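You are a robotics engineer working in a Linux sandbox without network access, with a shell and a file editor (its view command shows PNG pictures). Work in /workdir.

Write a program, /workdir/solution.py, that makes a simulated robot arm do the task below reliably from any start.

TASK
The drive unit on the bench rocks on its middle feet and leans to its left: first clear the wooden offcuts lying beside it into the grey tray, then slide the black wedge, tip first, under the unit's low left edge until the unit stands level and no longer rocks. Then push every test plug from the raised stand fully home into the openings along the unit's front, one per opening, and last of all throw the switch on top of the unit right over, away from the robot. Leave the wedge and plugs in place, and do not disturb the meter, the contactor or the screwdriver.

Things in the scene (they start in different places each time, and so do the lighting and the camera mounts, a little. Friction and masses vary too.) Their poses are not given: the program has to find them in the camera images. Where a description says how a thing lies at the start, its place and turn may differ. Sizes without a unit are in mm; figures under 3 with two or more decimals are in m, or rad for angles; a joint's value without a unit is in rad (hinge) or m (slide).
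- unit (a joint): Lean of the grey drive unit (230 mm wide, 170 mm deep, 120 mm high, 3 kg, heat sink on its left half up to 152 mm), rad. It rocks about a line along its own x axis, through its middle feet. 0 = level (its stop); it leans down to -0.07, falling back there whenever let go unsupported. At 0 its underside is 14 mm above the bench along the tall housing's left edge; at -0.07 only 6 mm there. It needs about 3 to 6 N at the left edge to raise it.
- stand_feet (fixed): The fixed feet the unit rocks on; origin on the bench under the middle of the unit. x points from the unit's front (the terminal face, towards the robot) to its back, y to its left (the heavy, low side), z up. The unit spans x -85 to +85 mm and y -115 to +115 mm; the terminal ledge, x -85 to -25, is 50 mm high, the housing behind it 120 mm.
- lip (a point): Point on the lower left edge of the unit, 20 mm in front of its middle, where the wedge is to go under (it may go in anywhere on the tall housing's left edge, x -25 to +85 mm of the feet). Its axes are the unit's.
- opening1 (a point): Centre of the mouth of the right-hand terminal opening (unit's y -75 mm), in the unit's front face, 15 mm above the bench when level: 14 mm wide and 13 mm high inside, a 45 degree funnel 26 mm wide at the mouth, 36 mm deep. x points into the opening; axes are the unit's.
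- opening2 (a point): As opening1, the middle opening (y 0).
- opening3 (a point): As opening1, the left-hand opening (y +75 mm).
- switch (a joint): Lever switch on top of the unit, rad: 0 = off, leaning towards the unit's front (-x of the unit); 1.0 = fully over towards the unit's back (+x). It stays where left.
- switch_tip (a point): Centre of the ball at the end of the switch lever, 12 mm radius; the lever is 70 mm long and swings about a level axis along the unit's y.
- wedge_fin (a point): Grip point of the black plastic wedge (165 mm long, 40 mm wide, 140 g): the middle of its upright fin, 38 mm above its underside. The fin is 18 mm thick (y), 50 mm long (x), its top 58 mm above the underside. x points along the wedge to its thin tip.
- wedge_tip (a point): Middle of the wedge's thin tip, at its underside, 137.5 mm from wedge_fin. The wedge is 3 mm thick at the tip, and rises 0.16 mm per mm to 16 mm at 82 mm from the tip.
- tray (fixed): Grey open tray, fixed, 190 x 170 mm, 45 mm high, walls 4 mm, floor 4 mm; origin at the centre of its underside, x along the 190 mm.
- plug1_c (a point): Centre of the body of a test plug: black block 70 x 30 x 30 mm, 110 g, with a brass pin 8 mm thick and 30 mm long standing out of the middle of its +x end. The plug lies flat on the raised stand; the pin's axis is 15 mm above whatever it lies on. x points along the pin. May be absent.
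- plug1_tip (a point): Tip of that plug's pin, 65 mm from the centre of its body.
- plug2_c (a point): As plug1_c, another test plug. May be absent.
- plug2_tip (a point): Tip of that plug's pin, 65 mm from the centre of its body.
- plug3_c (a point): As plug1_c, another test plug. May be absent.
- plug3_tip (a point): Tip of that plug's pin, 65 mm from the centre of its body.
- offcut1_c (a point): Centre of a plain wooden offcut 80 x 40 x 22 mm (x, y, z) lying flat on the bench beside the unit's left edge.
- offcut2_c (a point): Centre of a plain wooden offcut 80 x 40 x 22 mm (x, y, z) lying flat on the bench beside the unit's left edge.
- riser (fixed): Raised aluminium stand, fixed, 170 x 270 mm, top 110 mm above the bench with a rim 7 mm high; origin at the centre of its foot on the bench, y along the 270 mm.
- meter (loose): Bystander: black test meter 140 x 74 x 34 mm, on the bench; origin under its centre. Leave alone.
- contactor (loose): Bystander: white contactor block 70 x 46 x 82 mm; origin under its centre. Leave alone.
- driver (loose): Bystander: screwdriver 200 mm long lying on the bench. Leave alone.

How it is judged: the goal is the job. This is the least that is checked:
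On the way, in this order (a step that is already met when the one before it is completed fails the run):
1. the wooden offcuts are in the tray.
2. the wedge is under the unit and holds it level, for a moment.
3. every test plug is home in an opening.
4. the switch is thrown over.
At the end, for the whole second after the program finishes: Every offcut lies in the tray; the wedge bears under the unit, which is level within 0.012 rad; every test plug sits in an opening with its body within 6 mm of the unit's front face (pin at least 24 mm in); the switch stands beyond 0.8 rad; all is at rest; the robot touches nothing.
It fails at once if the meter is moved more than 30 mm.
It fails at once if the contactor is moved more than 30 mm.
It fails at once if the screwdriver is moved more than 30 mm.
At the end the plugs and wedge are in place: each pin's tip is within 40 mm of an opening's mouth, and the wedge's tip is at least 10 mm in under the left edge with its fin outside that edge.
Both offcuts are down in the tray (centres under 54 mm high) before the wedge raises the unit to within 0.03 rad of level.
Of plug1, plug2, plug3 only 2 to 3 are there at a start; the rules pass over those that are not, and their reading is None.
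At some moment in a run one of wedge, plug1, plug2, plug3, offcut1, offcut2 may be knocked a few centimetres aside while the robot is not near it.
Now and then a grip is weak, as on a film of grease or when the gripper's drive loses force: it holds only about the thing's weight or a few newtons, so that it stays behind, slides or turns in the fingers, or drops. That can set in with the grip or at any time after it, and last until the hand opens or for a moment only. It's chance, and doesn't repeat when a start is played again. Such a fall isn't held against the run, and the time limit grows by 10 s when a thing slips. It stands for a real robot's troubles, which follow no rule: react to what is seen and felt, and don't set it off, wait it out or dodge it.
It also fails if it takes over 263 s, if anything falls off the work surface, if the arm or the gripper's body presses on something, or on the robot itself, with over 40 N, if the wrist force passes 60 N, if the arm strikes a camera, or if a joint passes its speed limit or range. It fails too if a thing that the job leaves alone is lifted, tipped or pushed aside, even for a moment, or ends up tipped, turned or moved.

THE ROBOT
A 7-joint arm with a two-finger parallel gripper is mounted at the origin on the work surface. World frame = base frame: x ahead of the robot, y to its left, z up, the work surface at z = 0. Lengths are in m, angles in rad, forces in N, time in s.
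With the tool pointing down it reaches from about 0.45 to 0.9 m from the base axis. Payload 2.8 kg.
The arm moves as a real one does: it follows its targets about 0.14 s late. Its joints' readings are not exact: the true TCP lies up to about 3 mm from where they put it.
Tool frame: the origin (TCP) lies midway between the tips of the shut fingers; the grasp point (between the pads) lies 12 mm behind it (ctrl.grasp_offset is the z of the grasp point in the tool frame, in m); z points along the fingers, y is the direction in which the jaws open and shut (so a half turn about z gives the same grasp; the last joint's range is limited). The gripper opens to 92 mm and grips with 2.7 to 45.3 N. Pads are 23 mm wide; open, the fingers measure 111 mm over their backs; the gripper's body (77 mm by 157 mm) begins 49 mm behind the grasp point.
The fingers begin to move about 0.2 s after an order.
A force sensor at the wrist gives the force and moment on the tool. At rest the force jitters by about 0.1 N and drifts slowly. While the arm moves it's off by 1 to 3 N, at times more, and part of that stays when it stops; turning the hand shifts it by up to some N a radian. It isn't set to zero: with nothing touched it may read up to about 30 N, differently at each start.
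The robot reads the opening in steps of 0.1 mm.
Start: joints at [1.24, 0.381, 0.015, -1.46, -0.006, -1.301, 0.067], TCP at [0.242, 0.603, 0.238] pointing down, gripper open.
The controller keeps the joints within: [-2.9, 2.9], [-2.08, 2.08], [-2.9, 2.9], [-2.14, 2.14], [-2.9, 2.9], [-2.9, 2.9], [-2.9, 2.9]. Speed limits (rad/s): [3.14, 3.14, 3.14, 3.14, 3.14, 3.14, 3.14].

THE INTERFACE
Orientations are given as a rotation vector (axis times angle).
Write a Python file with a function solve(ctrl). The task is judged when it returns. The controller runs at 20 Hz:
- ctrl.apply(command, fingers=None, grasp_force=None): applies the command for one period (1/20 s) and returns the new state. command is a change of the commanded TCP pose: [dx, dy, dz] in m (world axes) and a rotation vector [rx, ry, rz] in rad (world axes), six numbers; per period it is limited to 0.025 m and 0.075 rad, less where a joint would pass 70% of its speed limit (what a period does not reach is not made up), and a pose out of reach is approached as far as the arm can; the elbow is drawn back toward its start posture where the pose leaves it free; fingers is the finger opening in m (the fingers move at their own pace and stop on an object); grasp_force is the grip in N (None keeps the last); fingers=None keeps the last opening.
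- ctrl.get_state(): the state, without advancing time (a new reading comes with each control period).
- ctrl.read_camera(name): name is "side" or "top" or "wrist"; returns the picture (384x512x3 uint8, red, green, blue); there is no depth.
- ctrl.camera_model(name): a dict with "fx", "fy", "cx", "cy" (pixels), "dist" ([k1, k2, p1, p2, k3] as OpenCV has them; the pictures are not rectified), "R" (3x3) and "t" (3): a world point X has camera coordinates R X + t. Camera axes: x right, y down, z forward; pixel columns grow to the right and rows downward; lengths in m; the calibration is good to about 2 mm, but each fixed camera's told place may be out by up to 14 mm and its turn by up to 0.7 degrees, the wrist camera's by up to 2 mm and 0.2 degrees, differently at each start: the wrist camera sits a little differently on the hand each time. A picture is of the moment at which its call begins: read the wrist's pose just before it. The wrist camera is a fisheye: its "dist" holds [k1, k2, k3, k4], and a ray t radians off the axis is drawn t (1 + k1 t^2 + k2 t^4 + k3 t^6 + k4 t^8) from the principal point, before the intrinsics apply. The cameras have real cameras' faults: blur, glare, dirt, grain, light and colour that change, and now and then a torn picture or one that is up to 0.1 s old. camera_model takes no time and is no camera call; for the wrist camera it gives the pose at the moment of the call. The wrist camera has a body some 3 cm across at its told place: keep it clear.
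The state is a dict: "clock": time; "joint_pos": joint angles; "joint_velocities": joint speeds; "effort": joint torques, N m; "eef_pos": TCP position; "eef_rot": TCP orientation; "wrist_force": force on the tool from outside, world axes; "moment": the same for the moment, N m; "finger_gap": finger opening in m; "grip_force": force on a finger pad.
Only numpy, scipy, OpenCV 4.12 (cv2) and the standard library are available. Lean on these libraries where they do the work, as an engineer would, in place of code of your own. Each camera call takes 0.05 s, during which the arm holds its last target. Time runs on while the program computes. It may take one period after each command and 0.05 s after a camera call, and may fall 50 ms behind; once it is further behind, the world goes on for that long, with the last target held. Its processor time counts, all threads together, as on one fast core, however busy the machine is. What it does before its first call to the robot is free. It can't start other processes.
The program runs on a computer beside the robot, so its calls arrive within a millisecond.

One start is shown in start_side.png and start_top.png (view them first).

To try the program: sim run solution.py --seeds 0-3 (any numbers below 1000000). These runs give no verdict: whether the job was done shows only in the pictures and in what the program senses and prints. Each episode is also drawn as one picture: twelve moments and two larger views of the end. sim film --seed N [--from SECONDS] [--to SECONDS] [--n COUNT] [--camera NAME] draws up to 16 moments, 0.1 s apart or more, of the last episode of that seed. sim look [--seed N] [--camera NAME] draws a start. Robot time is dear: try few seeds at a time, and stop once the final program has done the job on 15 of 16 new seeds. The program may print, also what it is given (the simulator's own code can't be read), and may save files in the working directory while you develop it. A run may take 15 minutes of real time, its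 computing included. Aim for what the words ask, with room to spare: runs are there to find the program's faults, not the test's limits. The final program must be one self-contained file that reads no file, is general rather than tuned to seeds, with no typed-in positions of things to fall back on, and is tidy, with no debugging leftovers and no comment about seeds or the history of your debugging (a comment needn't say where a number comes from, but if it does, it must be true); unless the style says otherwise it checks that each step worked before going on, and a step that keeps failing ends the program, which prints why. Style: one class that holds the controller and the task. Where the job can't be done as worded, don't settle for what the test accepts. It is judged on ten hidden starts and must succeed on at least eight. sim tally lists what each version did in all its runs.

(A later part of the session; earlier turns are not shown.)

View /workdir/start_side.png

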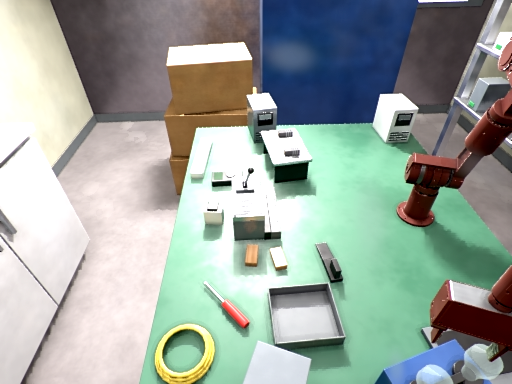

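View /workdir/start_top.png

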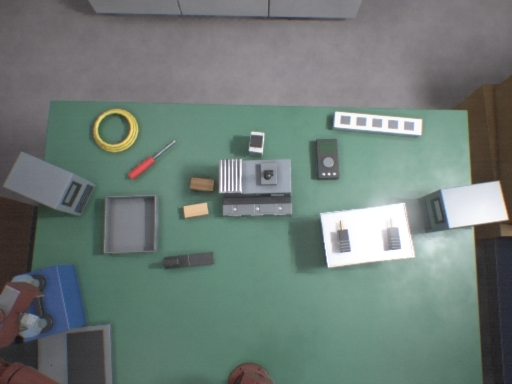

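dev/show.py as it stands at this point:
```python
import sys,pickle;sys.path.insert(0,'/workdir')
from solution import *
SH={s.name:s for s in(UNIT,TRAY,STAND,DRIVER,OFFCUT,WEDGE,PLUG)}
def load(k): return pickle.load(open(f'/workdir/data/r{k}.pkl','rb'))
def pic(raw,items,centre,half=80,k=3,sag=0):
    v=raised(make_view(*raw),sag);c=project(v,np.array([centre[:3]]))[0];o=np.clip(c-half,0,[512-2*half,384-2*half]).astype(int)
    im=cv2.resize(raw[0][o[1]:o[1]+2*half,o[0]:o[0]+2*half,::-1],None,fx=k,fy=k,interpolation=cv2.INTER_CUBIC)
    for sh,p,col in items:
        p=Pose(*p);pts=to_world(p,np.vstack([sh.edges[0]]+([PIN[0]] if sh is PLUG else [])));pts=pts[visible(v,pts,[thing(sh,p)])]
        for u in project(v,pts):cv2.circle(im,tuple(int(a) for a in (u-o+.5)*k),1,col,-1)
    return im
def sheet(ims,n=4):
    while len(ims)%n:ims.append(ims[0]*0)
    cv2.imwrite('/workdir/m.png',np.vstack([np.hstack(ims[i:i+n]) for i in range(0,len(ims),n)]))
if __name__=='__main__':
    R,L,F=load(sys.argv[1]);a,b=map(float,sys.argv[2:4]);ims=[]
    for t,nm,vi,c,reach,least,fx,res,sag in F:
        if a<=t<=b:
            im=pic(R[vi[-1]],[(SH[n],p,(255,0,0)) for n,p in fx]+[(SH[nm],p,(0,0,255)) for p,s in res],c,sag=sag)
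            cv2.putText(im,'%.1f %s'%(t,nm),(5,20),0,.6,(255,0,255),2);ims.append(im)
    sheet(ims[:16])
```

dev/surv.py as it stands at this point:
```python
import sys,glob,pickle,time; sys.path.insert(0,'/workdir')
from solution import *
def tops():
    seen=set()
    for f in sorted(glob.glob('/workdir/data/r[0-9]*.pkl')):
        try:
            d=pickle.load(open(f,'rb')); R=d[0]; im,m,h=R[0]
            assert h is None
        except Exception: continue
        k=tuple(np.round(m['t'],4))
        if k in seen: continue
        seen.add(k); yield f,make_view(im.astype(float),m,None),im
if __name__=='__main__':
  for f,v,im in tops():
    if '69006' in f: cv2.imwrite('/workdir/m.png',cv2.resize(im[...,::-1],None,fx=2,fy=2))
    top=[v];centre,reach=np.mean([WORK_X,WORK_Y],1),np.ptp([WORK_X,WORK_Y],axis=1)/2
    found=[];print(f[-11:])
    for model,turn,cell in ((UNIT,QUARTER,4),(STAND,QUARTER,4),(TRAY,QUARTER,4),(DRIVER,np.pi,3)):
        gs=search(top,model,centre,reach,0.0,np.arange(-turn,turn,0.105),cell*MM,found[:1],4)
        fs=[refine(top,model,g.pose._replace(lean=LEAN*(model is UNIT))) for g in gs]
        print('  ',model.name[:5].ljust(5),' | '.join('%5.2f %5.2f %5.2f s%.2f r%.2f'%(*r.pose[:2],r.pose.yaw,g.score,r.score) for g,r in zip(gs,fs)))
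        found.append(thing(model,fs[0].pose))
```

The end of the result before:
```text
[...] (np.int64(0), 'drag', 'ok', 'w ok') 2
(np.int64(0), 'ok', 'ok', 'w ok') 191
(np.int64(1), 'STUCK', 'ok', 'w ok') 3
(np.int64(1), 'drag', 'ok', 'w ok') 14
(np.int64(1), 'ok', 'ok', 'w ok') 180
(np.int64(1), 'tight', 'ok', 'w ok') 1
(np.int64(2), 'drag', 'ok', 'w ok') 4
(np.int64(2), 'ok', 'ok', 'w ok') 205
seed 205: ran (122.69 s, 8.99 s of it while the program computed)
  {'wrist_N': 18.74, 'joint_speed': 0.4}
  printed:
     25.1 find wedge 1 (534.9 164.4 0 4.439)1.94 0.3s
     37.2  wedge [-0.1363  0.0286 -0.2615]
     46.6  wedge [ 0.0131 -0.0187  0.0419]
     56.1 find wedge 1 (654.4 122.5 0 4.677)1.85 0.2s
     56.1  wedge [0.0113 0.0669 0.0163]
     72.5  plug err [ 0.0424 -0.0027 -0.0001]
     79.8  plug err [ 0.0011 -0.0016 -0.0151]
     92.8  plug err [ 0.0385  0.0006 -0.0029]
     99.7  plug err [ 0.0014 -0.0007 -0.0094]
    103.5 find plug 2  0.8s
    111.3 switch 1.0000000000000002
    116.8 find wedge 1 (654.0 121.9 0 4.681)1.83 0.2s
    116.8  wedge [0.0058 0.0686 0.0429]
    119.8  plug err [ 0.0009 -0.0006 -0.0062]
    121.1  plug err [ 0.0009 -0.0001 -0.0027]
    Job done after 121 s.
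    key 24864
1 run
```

```bash
cd /workdir && md5sum solution.py; sim run solution.py --seeds 300-303 | grep -v drawn
```

```text
8c9f20ad7578432d167dfa7d87489700  solution.py
seed 300: ran (141.37 s, 9.32 s of it while the program computed)
  peaks (forces smoothed over 0.04 s; joint_speed as a share of its limit): {'wrist_N': 18.92, 'joint_speed': 0.58}
  printed:
    Job done after 140 s.
seed 301: ran (123.95 s, 9.25 s of it while the program computed)
  peaks (forces smoothed over 0.04 s; joint_speed as a share of its limit): {'wrist_N': 18.96, 'joint_speed': 0.46}
  printed:
    55 s, set_wedge: the wedge is 61 mm in and not home and tight
    Job done after 122 s.
seed 302: ran (144.47 s, 9.47 s of it while the program computed)
  peaks (forces smoothed over 0.04 s; joint_speed as a share of its limit): {'wrist_N': 18.73, 'joint_speed': 0.4}
  printed:
    18 s, stow_offcuts: the offcut slipped out of the fingers
    Job done after 143 s.
seed 303: ran (122.42 s, 8.82 s of it while the program computed)
  peaks (forces smoothed over 0.04 s; joint_speed as a share of its limit): {'wrist_N': 19.34, 'joint_speed': 0.43}
  printed:
    Job done after 121 s.
4 run
```

```bash
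cd /workdir && sim run solution.py --seeds 304-307 | grep -v drawn
```

```bash
cd /workdir && cp pics/$(ls -t pics | grep _301 | head -1) /tmp/p301.png; cat solution.py dev/tail.py dev/wonly.py > devrun.py; sim run devrun.py --seeds 301 | grep -v "^ *File\|\^\^\|offcut"
```

```text
seed 304: ran (122.81 s, 9.21 s of it while the program computed)
  peaks (forces smoothed over 0.04 s; joint_speed as a share of its limit): {'wrist_N': 18.88, 'joint_speed': 0.56}
  printed:
    Job done after 121 s.
seed 305: ran (129.37 s, 26.27 s of it while the program computed)
  peaks (forces smoothed over 0.04 s; joint_speed as a share of its limit): {'wrist_N': 18.28, 'joint_speed': 0.5}
  printed:
    70 s, set_wedge: the wedge is not to be seen
    84 s, set_wedge: the wedge is not to be seen
    98 s, set_wedge: the wedge is not to be seen
    112 s, set_wedge: the wedge is not to be seen
    127 s, set_wedge: the wedge is not to be seen
    Stopped: set_wedge failed 5 times.
seed 306: stopped at 53.39 s: the force at the wrist passed 60 N (53.39 s, 13.14 s of it while the program computed)
  peaks (forces smoothed over 0.04 s; joint_speed as a share of its limit): {'wrist_N': 62.75, 'joint_speed': 0.8}
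  printed:
    11 s, survey: the wrist camera does not find the tray
    22 s, survey: the wrist camera does not find the tray
    33 s, survey: the wrist camera does not find the tray
seed 307: ran (125.09 s, 8.89 s of it while the program computed)
  peaks (forces smoothed over 0.04 s; joint_speed as a share of its limit): {'wrist_N': 18.94, 'joint_speed': 0.54}
  printed:
    63 s, fit_plugs: the plug slipped out of the fingers
    Job done after 124 s.
4 run
```

```text
seed 301: ran (70.17 s, 6.52 s of it while the program computed)
  peaks (forces smoothed over 0.04 s; joint_speed as a share of its limit): {'wrist_N': 24.38, 'joint_speed': 0.36}
  printed:
      9.7 meas unit (623.4 -5.9 0 0.108)
      9.7 meas tray (410.5 376.2 0 0.087)
      9.7 find wedge 3 (425.7 174.3 0 4.818)2.30 0.6s
     13.6 find wedge 1 (425.9 173.9 0 4.813)2.32 0.3s
     20.3 press 4.0 True peak 7.3
     31.2 press 4.0 True peak 6.8
     35.9 find wedge 1 (427.1 174.6 0 4.818)2.35 0.2s
     35.9  wedge [-0.1762  0.0507 -0.0041]
     43.8 press 4.0 True peak 8.3
     45.9 find wedge 1 (605.7 262.6 0 4.826)2.50 0.2s
     45.9  wedge [ 0.012  -0.0174  0.0048]
     53.0 press 18.0 True peak 18.2
     55.2 find wedge 1 (615.1 177.8 0 4.834)2.07 0.2s
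     55.2  wedge [0.0122 0.068  0.0126]
     55.2 extra looks
     56.1 find wedge 1 (615.2 178.0 0 4.838)1.94 0.2s
     56.1 [0.0127 0.0678 0.0168] unit refit [ 0.6222 -0.0062 -0.0025  0.1047  0.      0.016 ] [ 0.6239 -0.0068  0.      0.1093  0.      0.    ]
     57.2 find wedge 1 (616.2 177.8 0 4.859)1.86 (636.3 33.7 0 1.692)1.20 0.2s
     57.2 [0.0151 0.068  0.0374] unit refit [ 6.238e-01 -6.800e-03  3.000e-04  1.077e-01  0.000e+00  5.800e-03] [ 0.6239 -0.0068  0.      0.1093  0.      0.    ]
     58.6 find wedge 1 (614.2 176.9 0 4.831)2.09 0.2s
     58.6 [0.011  0.0688 0.0095] unit refit [ 6.206e-01 -6.700e-03 -6.000e-04  9.540e-02  0.000e+00  1.050e-02] [ 0.6239 -0.0068  0.      0.1093  0.      0.    ]
     62.6 start [0.61622703 0.18101755 0.02630669]
     66.3 press 25.0 True peak 25.2
     66.3 end [0.61615802 0.18009844 0.02619907]
     68.5 find wedge 1 (614.0 178.2 0 4.842)1.88 0.3s
     68.5  wedge [0.0118 0.0675 0.0205]
    Traceback (most recent call last):
    SystemError
    
    key 93493
seed 301 drawn, picture: /workdir/pics/film_91_301.png
1 run
```

```bash
cd /workdir && cp pics/$(ls -t pics | grep _305 | head -1) p305.png; cp pics/$(ls -t pics | grep _306 | head -1) p306.png
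```

View /workdir/p305.png

View /workdir/p306.png

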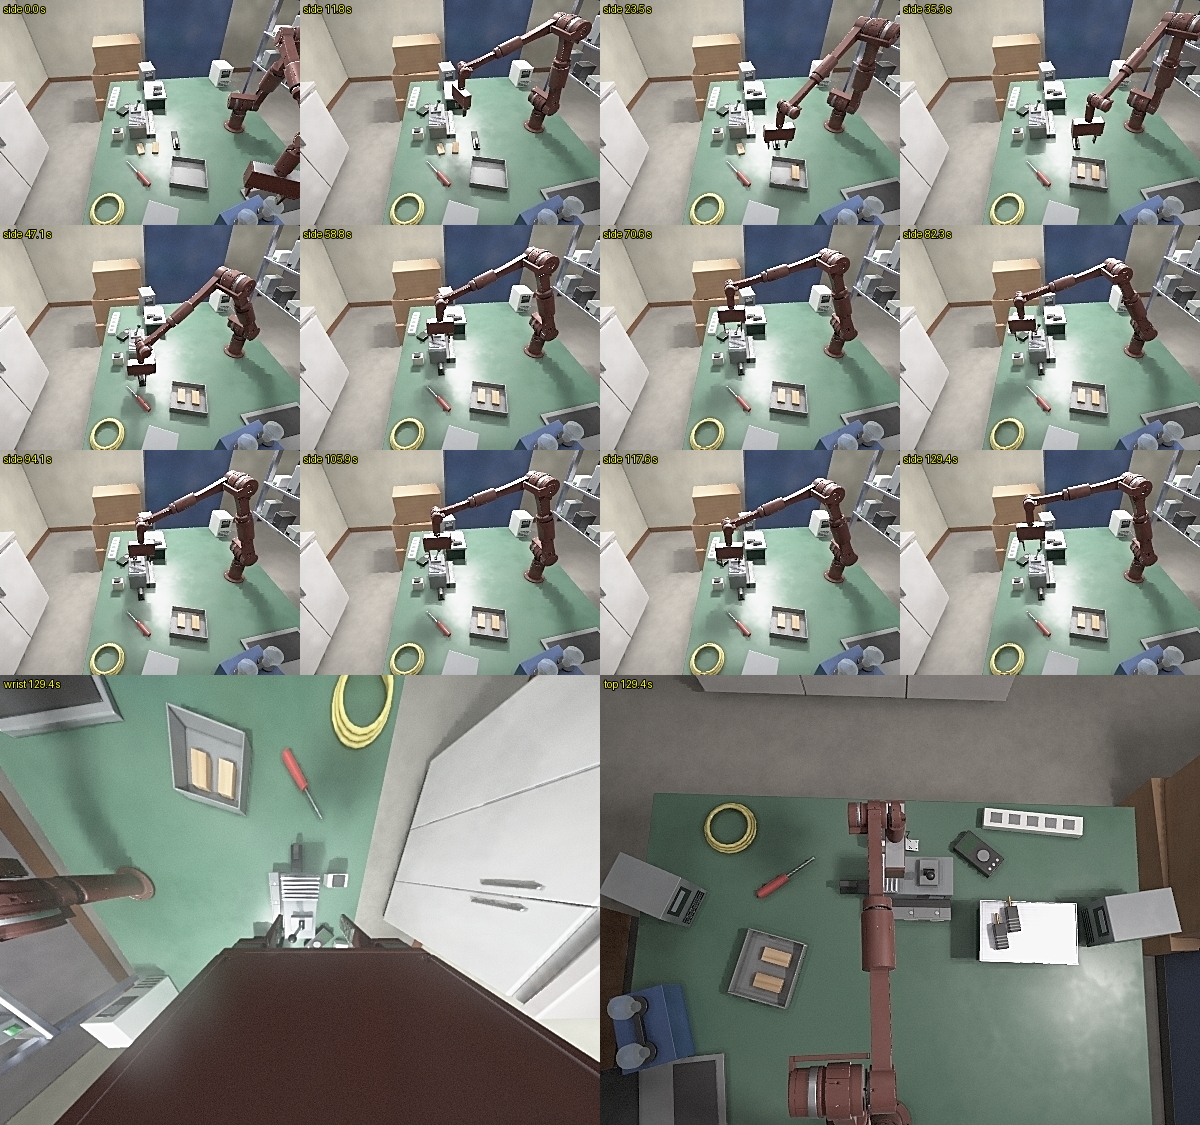

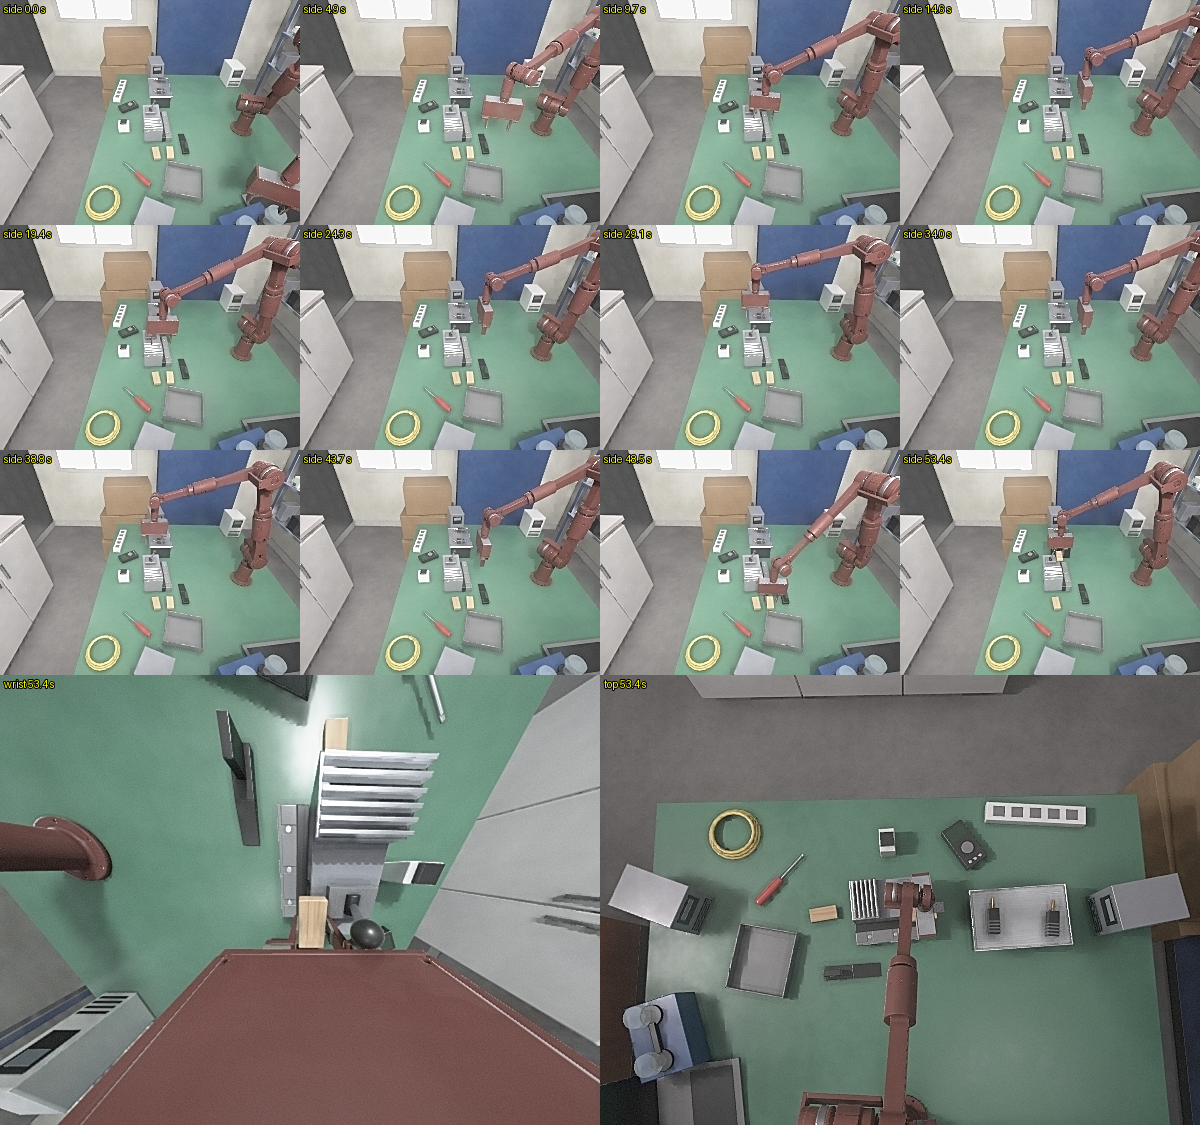

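```bash
cd /workdir && cat > dev/toponly.py <<'E'
import pickle,numpy as np
def solve(ctrl):
    key=int(ctrl.get_state()['wrist_force'][0]*1e4)%100000
    out={n:(ctrl.camera_model(n),np.median([ctrl.read_camera(n) for _ in range(k)],0).astype(np.uint8)) for n,k in (('top',5),('side',3))}
    pickle.dump(out,open('data/t%d.pkl'%key,'wb')); print('key',key)
E
sim run dev/toponly.py --seeds 306 | grep key; sim run dev/toponly.py --seeds 400-429 | grep -c key
cat > dev/w4.py <<'E'

def _run(s):
    s.survey(); s.stow_offcuts()
    _seek=s.seek
    def seek(item,c):
        r=_seek(item,c)
        if r is not None: raise SystemError
        return r
    s.seek=seek
    s.set_wedge()
Dev.run=_run
E
cat solution.py dev/tail.py dev/w4.py > devrun.py; sim run devrun.py --seeds 305 | grep -v "^ *File\|\^\^\|offcut"
```

```text
    key 72136
30
seed 305: ran (65.38 s, 7.83 s of it while the program computed)
  peaks (forces smoothed over 0.04 s; joint_speed as a share of its limit): {'wrist_N': 18.43, 'joint_speed': 0.5}
  printed:
      9.8 meas unit (652.4 -54.7 0 0.015)
      9.8 meas tray (415.6 351.8 0 -0.242)
      9.8 find wedge 3 (439.6 144.9 0 4.648)2.33 0.7s
     13.7 find wedge 1 (439.3 145.0 0 4.652)2.23 0.3s
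     31.6 press 4.0 True peak 8.0
     36.5 find wedge 1  0.2s
     37.8 find wedge 2 (441.0 145.8 0 4.655)1.44 0.5s
     37.8  wedge [-0.2147  0.0461 -0.0774]
     46.9 press 4.0 True peak 9.7
     49.0 find wedge 1 (659.5 214.0 0 4.737)2.16 0.2s
     49.0  wedge [ 0.0128 -0.0174  0.0045]
     56.2 press 18.0 True peak 18.6
     58.4 find wedge 1  0.2s
     59.6 find wedge 2  0.4s
     61.2 find wedge 3  0.6s
     63.0 find wedge 4  0.8s
    Traceback (most recent call last):
    SystemError
    
    key 48609
seed 305 drawn, picture: /workdir/pics/film_123_305.png
1 run
```

```bash
cd /workdir/dev && cat > wd.py <<'E'
from show import *
R,L,F=load(48609);ims=[]
for t,nm,vi,c,reach,least,fx,res,sag in F:
    if nm!='wedge' or t<30: continue
    views=[raised(make_view(R[i][0].astype(float),*R[i][1:]),sag) for i in vi]
    things=[thing(SH[n],Pose(*p)) for n,p in fx];c=Pose(*c)
    fits=sorted(detect(views,WEDGE,c,reach,0.0,things),key=lambda f:-f.score)
    g=search(views,WEDGE,offset(c,WEDGE.middle)[:2],reach,0,np.arange(30)*np.pi/30,2*MM,things,3)
    r=refine(views,WEDGE,c,things)
    print('%.1f'%t,np.round(c[:4],3),[(np.round(f.pose[:4],3).tolist(),round(float(f.score),2)) for f in fits[:2]],'search',[round(x.score,2) for x in g],'refine at exp',np.round(r.pose[:4],3),round(r.score,2),round(mark_score(views,WEDGE,FIN,r.pose,things),2))
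    ims.append(pic(R[vi[-1]],[(WEDGE,fits[0].pose,(0,0,255))],c,half=55,k=4,sag=sag))
sheet(ims)
E
python3 wd.py; cat ev.py
```

View /workdir/m.png

```text
36.5 [0.439 0.145 0.    4.652] [([0.441, 0.147, 0.0, 4.658], 1.27), ([0.441, 0.162, 0.0, 4.662], 0.87)] search [0.64, 0.57, 0.46] refine at exp [0.441 0.147 0.    4.658] 0.66 0.42
37.8 [0.439 0.145 0.    4.652] [([0.441, 0.146, 0.0, 4.655], 1.44), ([0.438, 0.097, 0.0, 1.505], 0.57)] search [0.67, 0.42, 0.34] refine at exp [0.441 0.146 0.    4.655] 0.67 0.56
49.0 [ 0.66   0.212  0.    -1.551] [([0.66, 0.214, 0.0, 4.737], 2.16), ([0.658, 0.162, 0.0, 4.075], 0.38)] search [1.22, 0.12, 0.1] refine at exp [ 0.659  0.214  0.    -1.545] 0.75 0.64
58.4 [0.664 0.131 0.    4.733] [([0.664, 0.023, 0.0, 1.615], 0.57), ([0.698, 0.039, 0.0, 3.224], 0.54)] search [0.19, 0.19, 0.17] refine at exp [0.663 0.131 0.    4.73 ] 0.37 0.38
59.6 [0.664 0.131 0.    4.733] [([0.585, -0.082, 0.0, 1.602], 0.8), ([0.585, -0.089, 0.0, 1.601], 0.77)] search [0.27, 0.26, 0.26] refine at exp [0.663 0.13  0.    4.717] 0.35 0.37
61.2 [0.664 0.131 0.    4.733] [([0.585, -0.082, 0.0, 1.603], 0.79), ([0.582, -0.079, 0.0, 1.571], 0.66)] search [0.27, 0.26, 0.26] refine at exp [0.663 0.13  0.    4.724] 0.35 0.39
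63.0 [0.664 0.131 0.    4.733] [([0.356, 0.294, 0.0, 6.069], 1.41), ([0.481, 0.274, 0.0, 1.374], 1.14)] search [0.81, 0.61, 0.36] refine at exp [0.663 0.13  0.    4.724] 0.35 0.37
from show import *
import glob,collections
from multiprocessing import Pool
def one(fn):
    R,L,F=pickle.load(open(fn,'rb'));out=[]
    if not F or len(F[0])<9: return out
    j=DriveUnitJob.__new__(DriveUnitJob);truth={}
    for t,nm,vi,c,reach,least,fx,res,sag in F:
        j.unit,j.stand,j.tray,j.driver=[thing(SH[n],Pose(*p)) for n,p in fx];j.wedge=truth.get('w')
        vs=[raised(make_view(*R[i]),sag) for i in vi]
        r=j.find(SH[nm],vs,Pose(*c),reach,0.)
        if nm=='wedge' and res: truth['w']=thing(WEDGE,Pose(*res[0][0]))
        tr=[p for p,s in res][:1 if nm=='wedge' else 3]
        if not tr: continue
        T=[max([f.score for f in r if apart(f.pose,p)<.006 and abs(wrap(f.pose.yaw-p[3],np.pi if nm=='offcut' else 2*np.pi))<.2],default=0) for p in tr]
        Fa=max([f.score for f in r if all(apart(f.pose,p)>.006 for p in tr)],default=0)
        out.append((nm,min(T),Fa,fn[-9:],round(t,1),len(vi)))
    return out
if __name__=='__main__':
    A=sum(Pool(4).map(one,sys.argv[1:] or glob.glob('/workdir/data/r[0-9]*.pkl')),[])
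    for nm in('offcut','wedge','plug'):
        a=[x for x in A if x[0]==nm];print(nm,len(a))
        for key in(lambda x:x[1],lambda x:-x[2]):
            print('  ',['%.2f/%.2f %s %s v%d'%x[1:] for x in sorted(a,key=key)[:6]])
```

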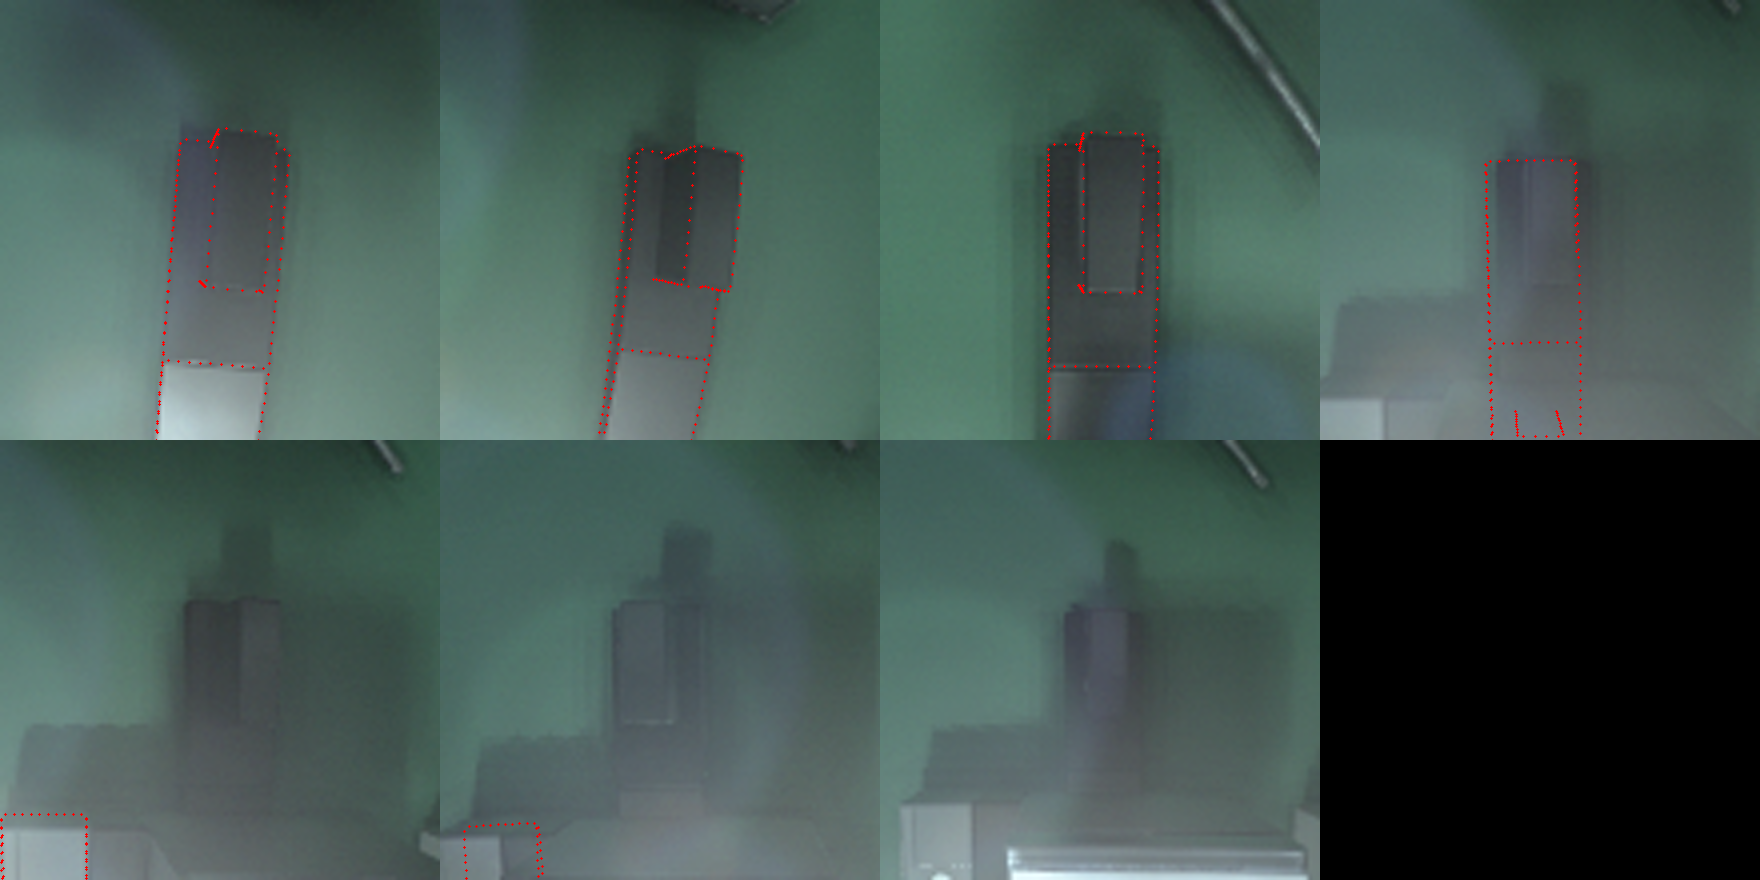

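```bash
cd /workdir/dev && cat > surv3.py <<'E'
from surv import *
from multiprocessing import Pool
cv2.setNumThreads(1)
def alltops():
    out=[(f[-10:],v) for f,v,im in tops()]
    for f in sorted(glob.glob('/workdir/data/t*.pkl')):
        m,im=pickle.load(open(f,'rb'))['top']; out.append((f[-10:],make_view(im.astype(float),m,None)))
    return out
def one(a):
    f,v=a;top=[v];centre,reach=np.mean([WORK_X,WORK_Y],1),np.ptp([WORK_X,WORK_Y],axis=1)/2
    found=find_fixtures(top);s=f+' '+' | '.join('%5.2f %5.2f %5.2f'%(*x.pose[:2],x.pose.yaw) for x in found)
    for model in(STAND,TRAY):
        gs=search(top,model,centre,reach,0.0,np.arange(-QUARTER,QUARTER,0.105),4*MM,found[:1],60)
        for sg in (-1,1):
            c=[(g.score,refine(top,model,g.pose).score,i) for i,g in enumerate(gs) if g.pose.y*sg>0][:6]
            s+='  %s%s '%(model.name[0],'RL'[sg>0])+('%.2f+%.2f #%d'%max(c,key=lambda x:x[0]+x[1]) if c else '-')
    return s
if __name__=='__main__':
    for s in Pool(4).map(one,alltops()): print(s)
    m,im=pickle.load(open('/workdir/data/t72136.pkl','rb'))['top'];cv2.imwrite('/workdir/m.png',cv2.resize(im[...,::-1],None,fx=2,fy=2))
E
python3 surv3.py
```

View /workdir/m.png

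```text
r11703.pkl  0.64  0.03 -0.06 |  0.55 -0.31  0.13 |  0.40  0.44 -0.02 |  0.68  0.32 -0.20  sR 1.56+0.88 #0  sL 0.96+0.60 #1  tR 1.31+0.68 #1  tL 1.55+0.85 #0
r14130.pkl  0.64 -0.04 -0.10 |  0.50 -0.35  0.12 |  0.51  0.35  0.12 |  0.72  0.31 -1.04  sR 1.64+0.96 #0  sL 0.94+0.53 #1  tR 1.21+0.64 #4  tL 1.54+0.75 #0
r17337.pkl  0.63  0.04 -0.10 |  0.50 -0.32  0.18 |  0.40  0.40 -0.13 |  0.70  0.39 -0.73  sR 1.31+0.82 #0  sL 0.90+0.58 #2  tR 1.13+0.50 #4  tL 1.57+0.93 #0
r19751.pkl  0.56 -0.08  0.01 |  0.47 -0.40 -0.24 |  0.41  0.36  0.05 |  0.73  0.33 -0.83  sR 1.51+0.84 #0  sL 0.83+0.48 #4  tR 1.25+0.63 #2  tL 1.58+0.86 #0
r21832.pkl  0.57 -0.04 -0.13 |  0.50 -0.35  0.06 |  0.42  0.41 -0.24 |  0.70  0.38 -0.62  sR 1.52+0.84 #0  sL 0.88+0.60 #4  tR 1.18+0.67 #1  tL 1.38+0.88 #0
r24864.pkl  0.64 -0.06 -0.08 |  0.52 -0.36  0.20 |  0.46  0.40  0.18 |  0.69  0.38 -0.73  sR 1.54+0.77 #0  sL 0.95+0.54 #2  tR 1.29+0.73 #2  tL 1.55+0.79 #0
r25809.pkl  0.64 -0.09  0.03 |  0.49 -0.38 -0.25 |  0.44  0.41 -0.07 |  0.69  0.33 -0.73  sR 1.27+0.86 #0  sL 0.57+0.55 #3  tR 1.14+0.52 #0  tL 1.01+0.79 #2
r41634.pkl  0.61 -0.06 -0.04 |  0.47 -0.37 -0.13 |  0.43  0.37 -0.19 |  0.71  0.34 -0.52  sR 1.57+0.84 #0  sL 0.92+0.56 #1  tR 1.35+0.56 #1  tL 1.57+0.90 #0
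r44811.pkl  0.58 -0.08  0.01 |  0.50 -0.36 -0.11 |  0.48  0.43 -0.23 |  0.70  0.31 -0.62  sR 1.33+0.88 #0  sL 0.93+0.58 #2  tR 1.13+0.51 #2  tL 1.50+0.87 #0
r48609.pkl  0.66 -0.04  0.00 |  0.53 -0.36 -0.02 |  0.42  0.37 -0.24 |  0.70  0.34 -0.94  sR 1.52+0.88 #0  sL 0.93+0.62 #2  tR 1.22+0.59 #2  tL 1.54+0.89 #0
r50684.pkl  0.60  0.02 -0.12 |  0.47 -0.35 -0.01 |  0.48  0.44  0.14 |  0.69  0.38 -0.62  sR 1.45+0.91 #0  sL 0.91+0.57 #2  tR 1.10+0.63 #4  tL 1.51+0.82 #0
r52823.pkl  0.57  0.05 -0.12 |  0.49 -0.32  0.05 |  0.43  0.46  0.15 |  0.71  0.38 -0.83  sR 1.42+0.85 #0  sL 0.91+0.67 #3  tR 1.23+0.66 #1  tL 1.53+0.84 #0
r54626.pkl  0.58 -0.08 -0.04 |  0.45 -0.34 -0.18 |  0.40  0.40  0.24 |  0.72  0.34 -0.41  sR 1.60+0.94 #0  sL 0.74+0.59 #3  tR 1.28+0.61 #0  tL 1.22+0.81 #2
/r6157.pkl  0.65  0.03  0.10 |  0.47 -0.33 -0.11 |  0.50  0.39  0.14 |  0.73  0.37 -0.31  sR 1.68+0.90 #0  sL 0.74+0.56 #4  tR 1.36+0.56 #2  tL 1.53+0.81 #0
r67339.pkl  0.56 -0.07 -0.11 |  0.44 -0.35 -0.05 |  0.39  0.44 -0.11 |  0.67  0.32 -0.62  sR 1.01+0.56 #0  sL 0.95+0.54 #1  tR 0.88+0.39 #4  tL 1.49+0.84 #0
r69006.pkl  0.63 -0.06 -0.00 |  0.47 -0.35 -0.04 |  0.40  0.41  0.08 |  0.66  0.31 -0.20  sR 0.87+0.65 #1  sL 0.89+0.59 #0  tR 0.76+0.50 #4  tL 1.52+0.88 #0
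r75565.pkl  0.62 -0.03  0.01 |  0.48 -0.31  0.07 |  0.47  0.39 -0.18 |  0.74  0.32 -0.83  sR 1.44+0.86 #0  sL 0.82+0.54 #5  tR 1.23+0.70 #2  tL 1.46+0.82 #0
r77095.pkl  0.57  0.01 -0.04 |  0.44 -0.36  0.15 |  0.50  0.43 -0.14 |  0.72  0.29 -0.83  sR 1.11+0.70 #0  sL 0.85+0.59 #2  tR 1.08+0.50 #4  tL 1.46+0.87 #0
r78292.pkl  0.61  0.01  0.06 |  0.58 -0.30  0.05 |  0.51  0.43  0.15 |  0.73  0.31 -0.83  sR 1.41+0.83 #0  sL 0.81+0.55 #4  tR 1.14+0.53 #2  tL 1.24+0.73 #0
r78296.pkl  0.59 -0.04 -0.03 |  0.49 -0.37 -0.15 |  0.45  0.44  0.25 |  0.73  0.30 -0.52  sR 1.39+0.81 #0  sL 0.80+0.61 #2  tR 1.25+0.69 #1  tL 1.50+0.82 #0
r89303.pkl  0.64 -0.04 -0.06 |  0.53 -0.33  0.27 |  0.46  0.47 -0.03 |  0.71  0.39 -0.73  sR 1.48+0.82 #0  sL 0.79+0.53 #3  tR 1.22+0.58 #0  tL 0.86+0.72 #7
r93493.pkl  0.62 -0.02  0.10 |  0.46 -0.41  0.00 |  0.41  0.36  0.09 |  0.71  0.30 -0.31  sR 1.03+0.83 #0  sL 0.85+0.50 #1  tR 0.88+0.55 #4  tL 1.47+0.85 #0
/r9464.pkl  0.59  0.03 -0.07 |  0.47 -0.39  0.11 |  0.46  0.44  0.22 |  0.70  0.38 -0.62  sR 1.61+0.85 #0  sL 0.73+0.56 #4  tR 1.32+0.69 #1  tL 1.46+0.79 #0
r96496.pkl  0.62  0.02  0.05 |  0.55 -0.40  0.09 |  0.51  0.39 -0.18 |  0.72  0.30 -0.62  sR 1.58+0.88 #0  sL 0.88+0.46 #2  tR 1.26+0.66 #1  tL 1.47+0.81 #0
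r98366.pkl  0.65 -0.04 -0.11 |  0.51 -0.32  0.06 |  0.50  0.39  0.08 |  0.73  0.34 -0.52  sR 1.40+0.84 #0  sL 0.71+0.46 #4  tR 1.15+0.62 #2  tL 1.23+0.77 #0
r99090.pkl  0.57 -0.02  0.06 |  0.50 -0.39 -0.04 |  0.41  0.41 -0.16 |  0.76  0.34 -0.73  sR 1.42+0.73 #0  sL 0.91+0.60 #2  tR 1.27+0.70 #1  tL 1.49+0.90 #0
t11986.pkl  0.59 -0.00 -0.01 |  0.51 -0.29  0.12 |  0.49  0.39 -0.12 |  0.71  0.38 -0.62  sR 1.17+0.90 #0  sL 0.91+0.49 #1  tR 0.96+0.55 #4  tL 1.47+0.82 #0
t17547.pkl  0.58  0.06 -0.02 |  0.52 -0.37 -0.11 |  0.43  0.42 -0.20 |  0.69  0.36 -0.62  sR 1.53+0.90 #0  sL 0.72+0.56 #3  tR 1.27+0.54 #0  tL 1.10+0.87 #5
t21403.pkl  0.60 -0.02 -0.12 |  0.49 -0.37 -0.16 |  0.61 -0.04 -0.11 |  0.74  0.34 -0.31  sR 1.29+0.82 #0  sL 0.28+0.63 #45  tR 1.11+0.49 #0  tL 0.63+0.74 #10
t23964.pkl  0.65 -0.00  0.05 |  0.50 -0.30  0.16 |  0.50  0.43 -0.14 |  0.74  0.32 -0.83  sR 1.04+0.97 #0  sL 0.48+0.47 #4  tR 0.83+0.67 #1  tL 0.66+0.88 #5
t26904.pkl  0.59  0.00 -0.06 |  0.50 -0.34 -0.22 |  0.47  0.42  0.10 |  0.73  0.38 -0.83  sR 1.64+0.87 #0  sL 0.98+0.54 #1  tR 1.33+0.60 #2  tL 1.56+0.82 #0
t27809.pkl  0.53 -0.03 -0.06 |  0.45 -0.35 -0.05 |  0.48  0.45  0.13 |  0.73  0.39 -0.31  sR 1.43+0.85 #0  sL 0.67+0.55 #4  tR 1.17+0.61 #1  tL 1.27+0.71 #0
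t32663.pkl  0.68 -0.04  0.08 |  0.50 -0.39 -0.15 |  0.48  0.40  0.20 |  0.73  0.33 -0.52  sR 1.07+0.81 #0  sL 0.96+0.60 #1  tR 0.89+0.51 #4  tL 1.63+0.88 #0
/t3349.pkl  0.67 -0.09  0.09 |  0.54 -0.38 -0.17 |  0.45  0.42 -0.06 |  0.72  0.36 -0.83  sR 1.19+0.79 #0  sL 0.87+0.53 #1  tR 1.11+0.49 #2  tL 1.38+0.73 #0
/t3692.pkl  0.57 -0.03  0.03 |  0.51 -0.33 -0.02 |  0.47  0.43 -0.20 |  0.72  0.35 -0.52  sR 1.61+0.82 #0  sL 0.79+0.54 #3  tR 1.30+0.59 #0  tL 1.28+0.86 #1
t37363.pkl  0.62 -0.09  0.00 |  0.56 -0.37  0.04 |  0.40  0.33 -0.03 |  0.70  0.36 -0.83  sR 1.55+0.87 #0  sL 0.95+0.48 #1  tR 1.25+0.62 #2  tL 1.56+0.83 #0
/t3814.pkl  0.59  0.02  0.05 |  0.53 -0.30 -0.02 |  0.42  0.47  0.10 |  0.73  0.34 -0.73  sR 1.48+0.90 #0  sL 0.95+0.55 #2  tR 1.20+0.62 #2  tL 1.52+0.89 #0
t39324.pkl  0.55 -0.06 -0.05 |  0.52 -0.36  0.18 |  0.41  0.43 -0.08 |  0.72  0.36 -0.62  sR 1.29+0.87 #0  sL 0.93+0.61 #1  tR 1.19+0.56 #1  tL 1.53+0.85 #0
t41258.pkl  0.61 -0.07  0.01 |  0.50 -0.36 -0.13 |  0.42  0.42  0.02 |  0.75  0.34 -0.52  sR 1.53+0.79 #0  sL 0.95+0.49 #1  tR 1.33+0.61 #1  tL 1.50+0.84 #0
t41453.pkl  0.59 -0.09  0.09 |  0.47 -0.39 -0.09 |  0.45  0.44 -0.03 |  0.69  0.39 -0.52  sR 1.58+0.93 #0  sL 0.94+0.59 #2  tR 1.31+0.64 #1  tL 1.56+0.88 #0
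t42020.pkl  0.65 -0.03 -0.06 |  0.54 -0.33  0.12 |  0.43  0.37 -0.02 |  0.70  0.32 -0.41  sR 1.58+0.91 #0  sL 0.87+0.50 #1  tR 1.25+0.68 #2  tL 1.56+0.90 #0
t47279.pkl  0.58 -0.03 -0.10 |  0.48 -0.36 -0.15 |  0.52  0.35  0.11 |  0.74  0.40 -0.62  sR 1.14+0.90 #0  sL 0.94+0.53 #1  tR 1.04+0.55 #3  tL 1.51+0.69 #0
t49642.pkl  0.64 -0.10 -0.05 |  0.47 -0.39 -0.15 |  0.47  0.37  0.09 |  0.70  0.33 -0.83  sR 1.10+0.87 #0  sL 0.97+0.57 #1  tR 0.85+0.49 #5  tL 1.60+0.83 #0
t61193.pkl  0.55 -0.01  0.01 |  0.48 -0.31 -0.12 |  0.48  0.46  0.03 |  0.70  0.34 -0.73  sR 1.60+0.97 #0  sL 0.96+0.40 #2  tR 1.24+0.56 #2  tL 1.26+0.68 #0
/t6450.pkl  0.58  0.03  0.00 |  0.50 -0.39 -0.10 |  0.47  0.39  0.05 |  0.70  0.30 -0.52  sR 1.55+0.92 #0  sL 0.87+0.56 #1  tR 1.16+0.61 #2  tL 1.19+0.71 #0
t65184.pkl  0.67 -0.08  0.06 |  0.55 -0.37  0.09 |  0.43  0.43  0.17 |  0.70  0.37 -0.41  sR 1.58+0.82 #0  sL 0.73+0.42 #6  tR 1.21+0.61 #0  tL 1.15+0.70 #4
t71338.pkl  0.57 -0.06  0.09 |  0.52 -0.34 -0.04 |  0.42  0.43 -0.06 |  0.74  0.38 -0.41  sR 1.49+0.94 #0  sL 1.00+0.53 #3  tR 1.26+0.55 #1  tL 1.43+0.72 #0
t72136.pkl  0.59  0.02  0.09 |  0.56 -0.33  0.05 |  0.60 -0.01  0.08 |  0.70  0.36 -0.73  sR 0.61+0.90 #0  sL 0.39+0.48 #1  tR 0.70+0.70 #0  tL 0.48+0.69 #3
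t72696.pkl  0.62 -0.07 -0.11 |  0.50 -0.41 -0.04 |  0.52  0.34 -0.15 |  0.74  0.28 -0.83  sR 1.53+0.67 #0  sL 0.88+0.56 #2  tR 1.24+0.69 #2  tL 1.50+0.91 #0
t75512.pkl  0.60 -0.04 -0.01 |  0.49 -0.32 -0.08 |  0.46  0.44  0.05 |  0.70  0.33 -0.73  sR 1.61+0.81 #0  sL 0.90+0.58 #4  tR 1.33+0.66 #1  tL 1.56+0.85 #0
t78574.pkl  0.62  0.01 -0.08 |  0.49 -0.37  0.06 |  0.41  0.34 -0.07 |  0.73  0.37 -0.41  sR 1.11+0.69 #0  sL 0.89+0.57 #2  tR 0.95+0.55 #3  tL 1.54+0.90 #0
t80612.pkl  0.61 -0.02  0.08 |  0.55 -0.32  0.05 |  0.46  0.35  0.12 |  0.73  0.32 -0.52  sR 0.66+0.87 #0  sL 0.29+0.54 #12  tR 0.60+0.73 #1  tL 0.62+0.75 #0
t84569.pkl  0.63 -0.02 -0.02 |  0.50 -0.30 -0.04 |  0.42  0.36  0.24 |  0.70  0.32 -0.52  sR 1.07+0.85 #0  sL 0.79+0.53 #1  tR 0.82+0.55 #6  tL 1.42+0.78 #0
t85200.pkl  0.59 -0.05 -0.03 |  0.46 -0.36 -0.04 |  0.40  0.36  0.10 |  0.70  0.30 -0.52  sR 1.49+0.86 #0  sL 1.00+0.56 #1  tR 1.28+0.64 #2  tL 1.64+0.91 #0
t91664.pkl  0.59  0.00  0.01 |  0.53 -0.32  0.04 |  0.44  0.44 -0.22 |  0.71  0.35 -0.94  sR 1.59+0.83 #0  sL 0.93+0.58 #2  tR 1.26+0.58 #2  tL 1.52+0.83 #0
t95315.pkl  0.58  0.01  0.08 |  0.46 -0.39 -0.02 |  0.49  0.43  0.03 |  0.70  0.37 -0.73  sR 1.55+0.88 #0  sL 0.95+0.53 #2  tR 1.32+0.63 #1  tL 1.46+0.76 #0
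/t9640.pkl  0.65 -0.06 -0.04 |  0.54 -0.35  0.15 |  0.50  0.38 -0.23 |  0.77  0.30 -0.41  sR 1.41+0.82 #0  sL 0.90+0.53 #2  tR 1.24+0.67 #2  tL 1.57+0.90 #0
```

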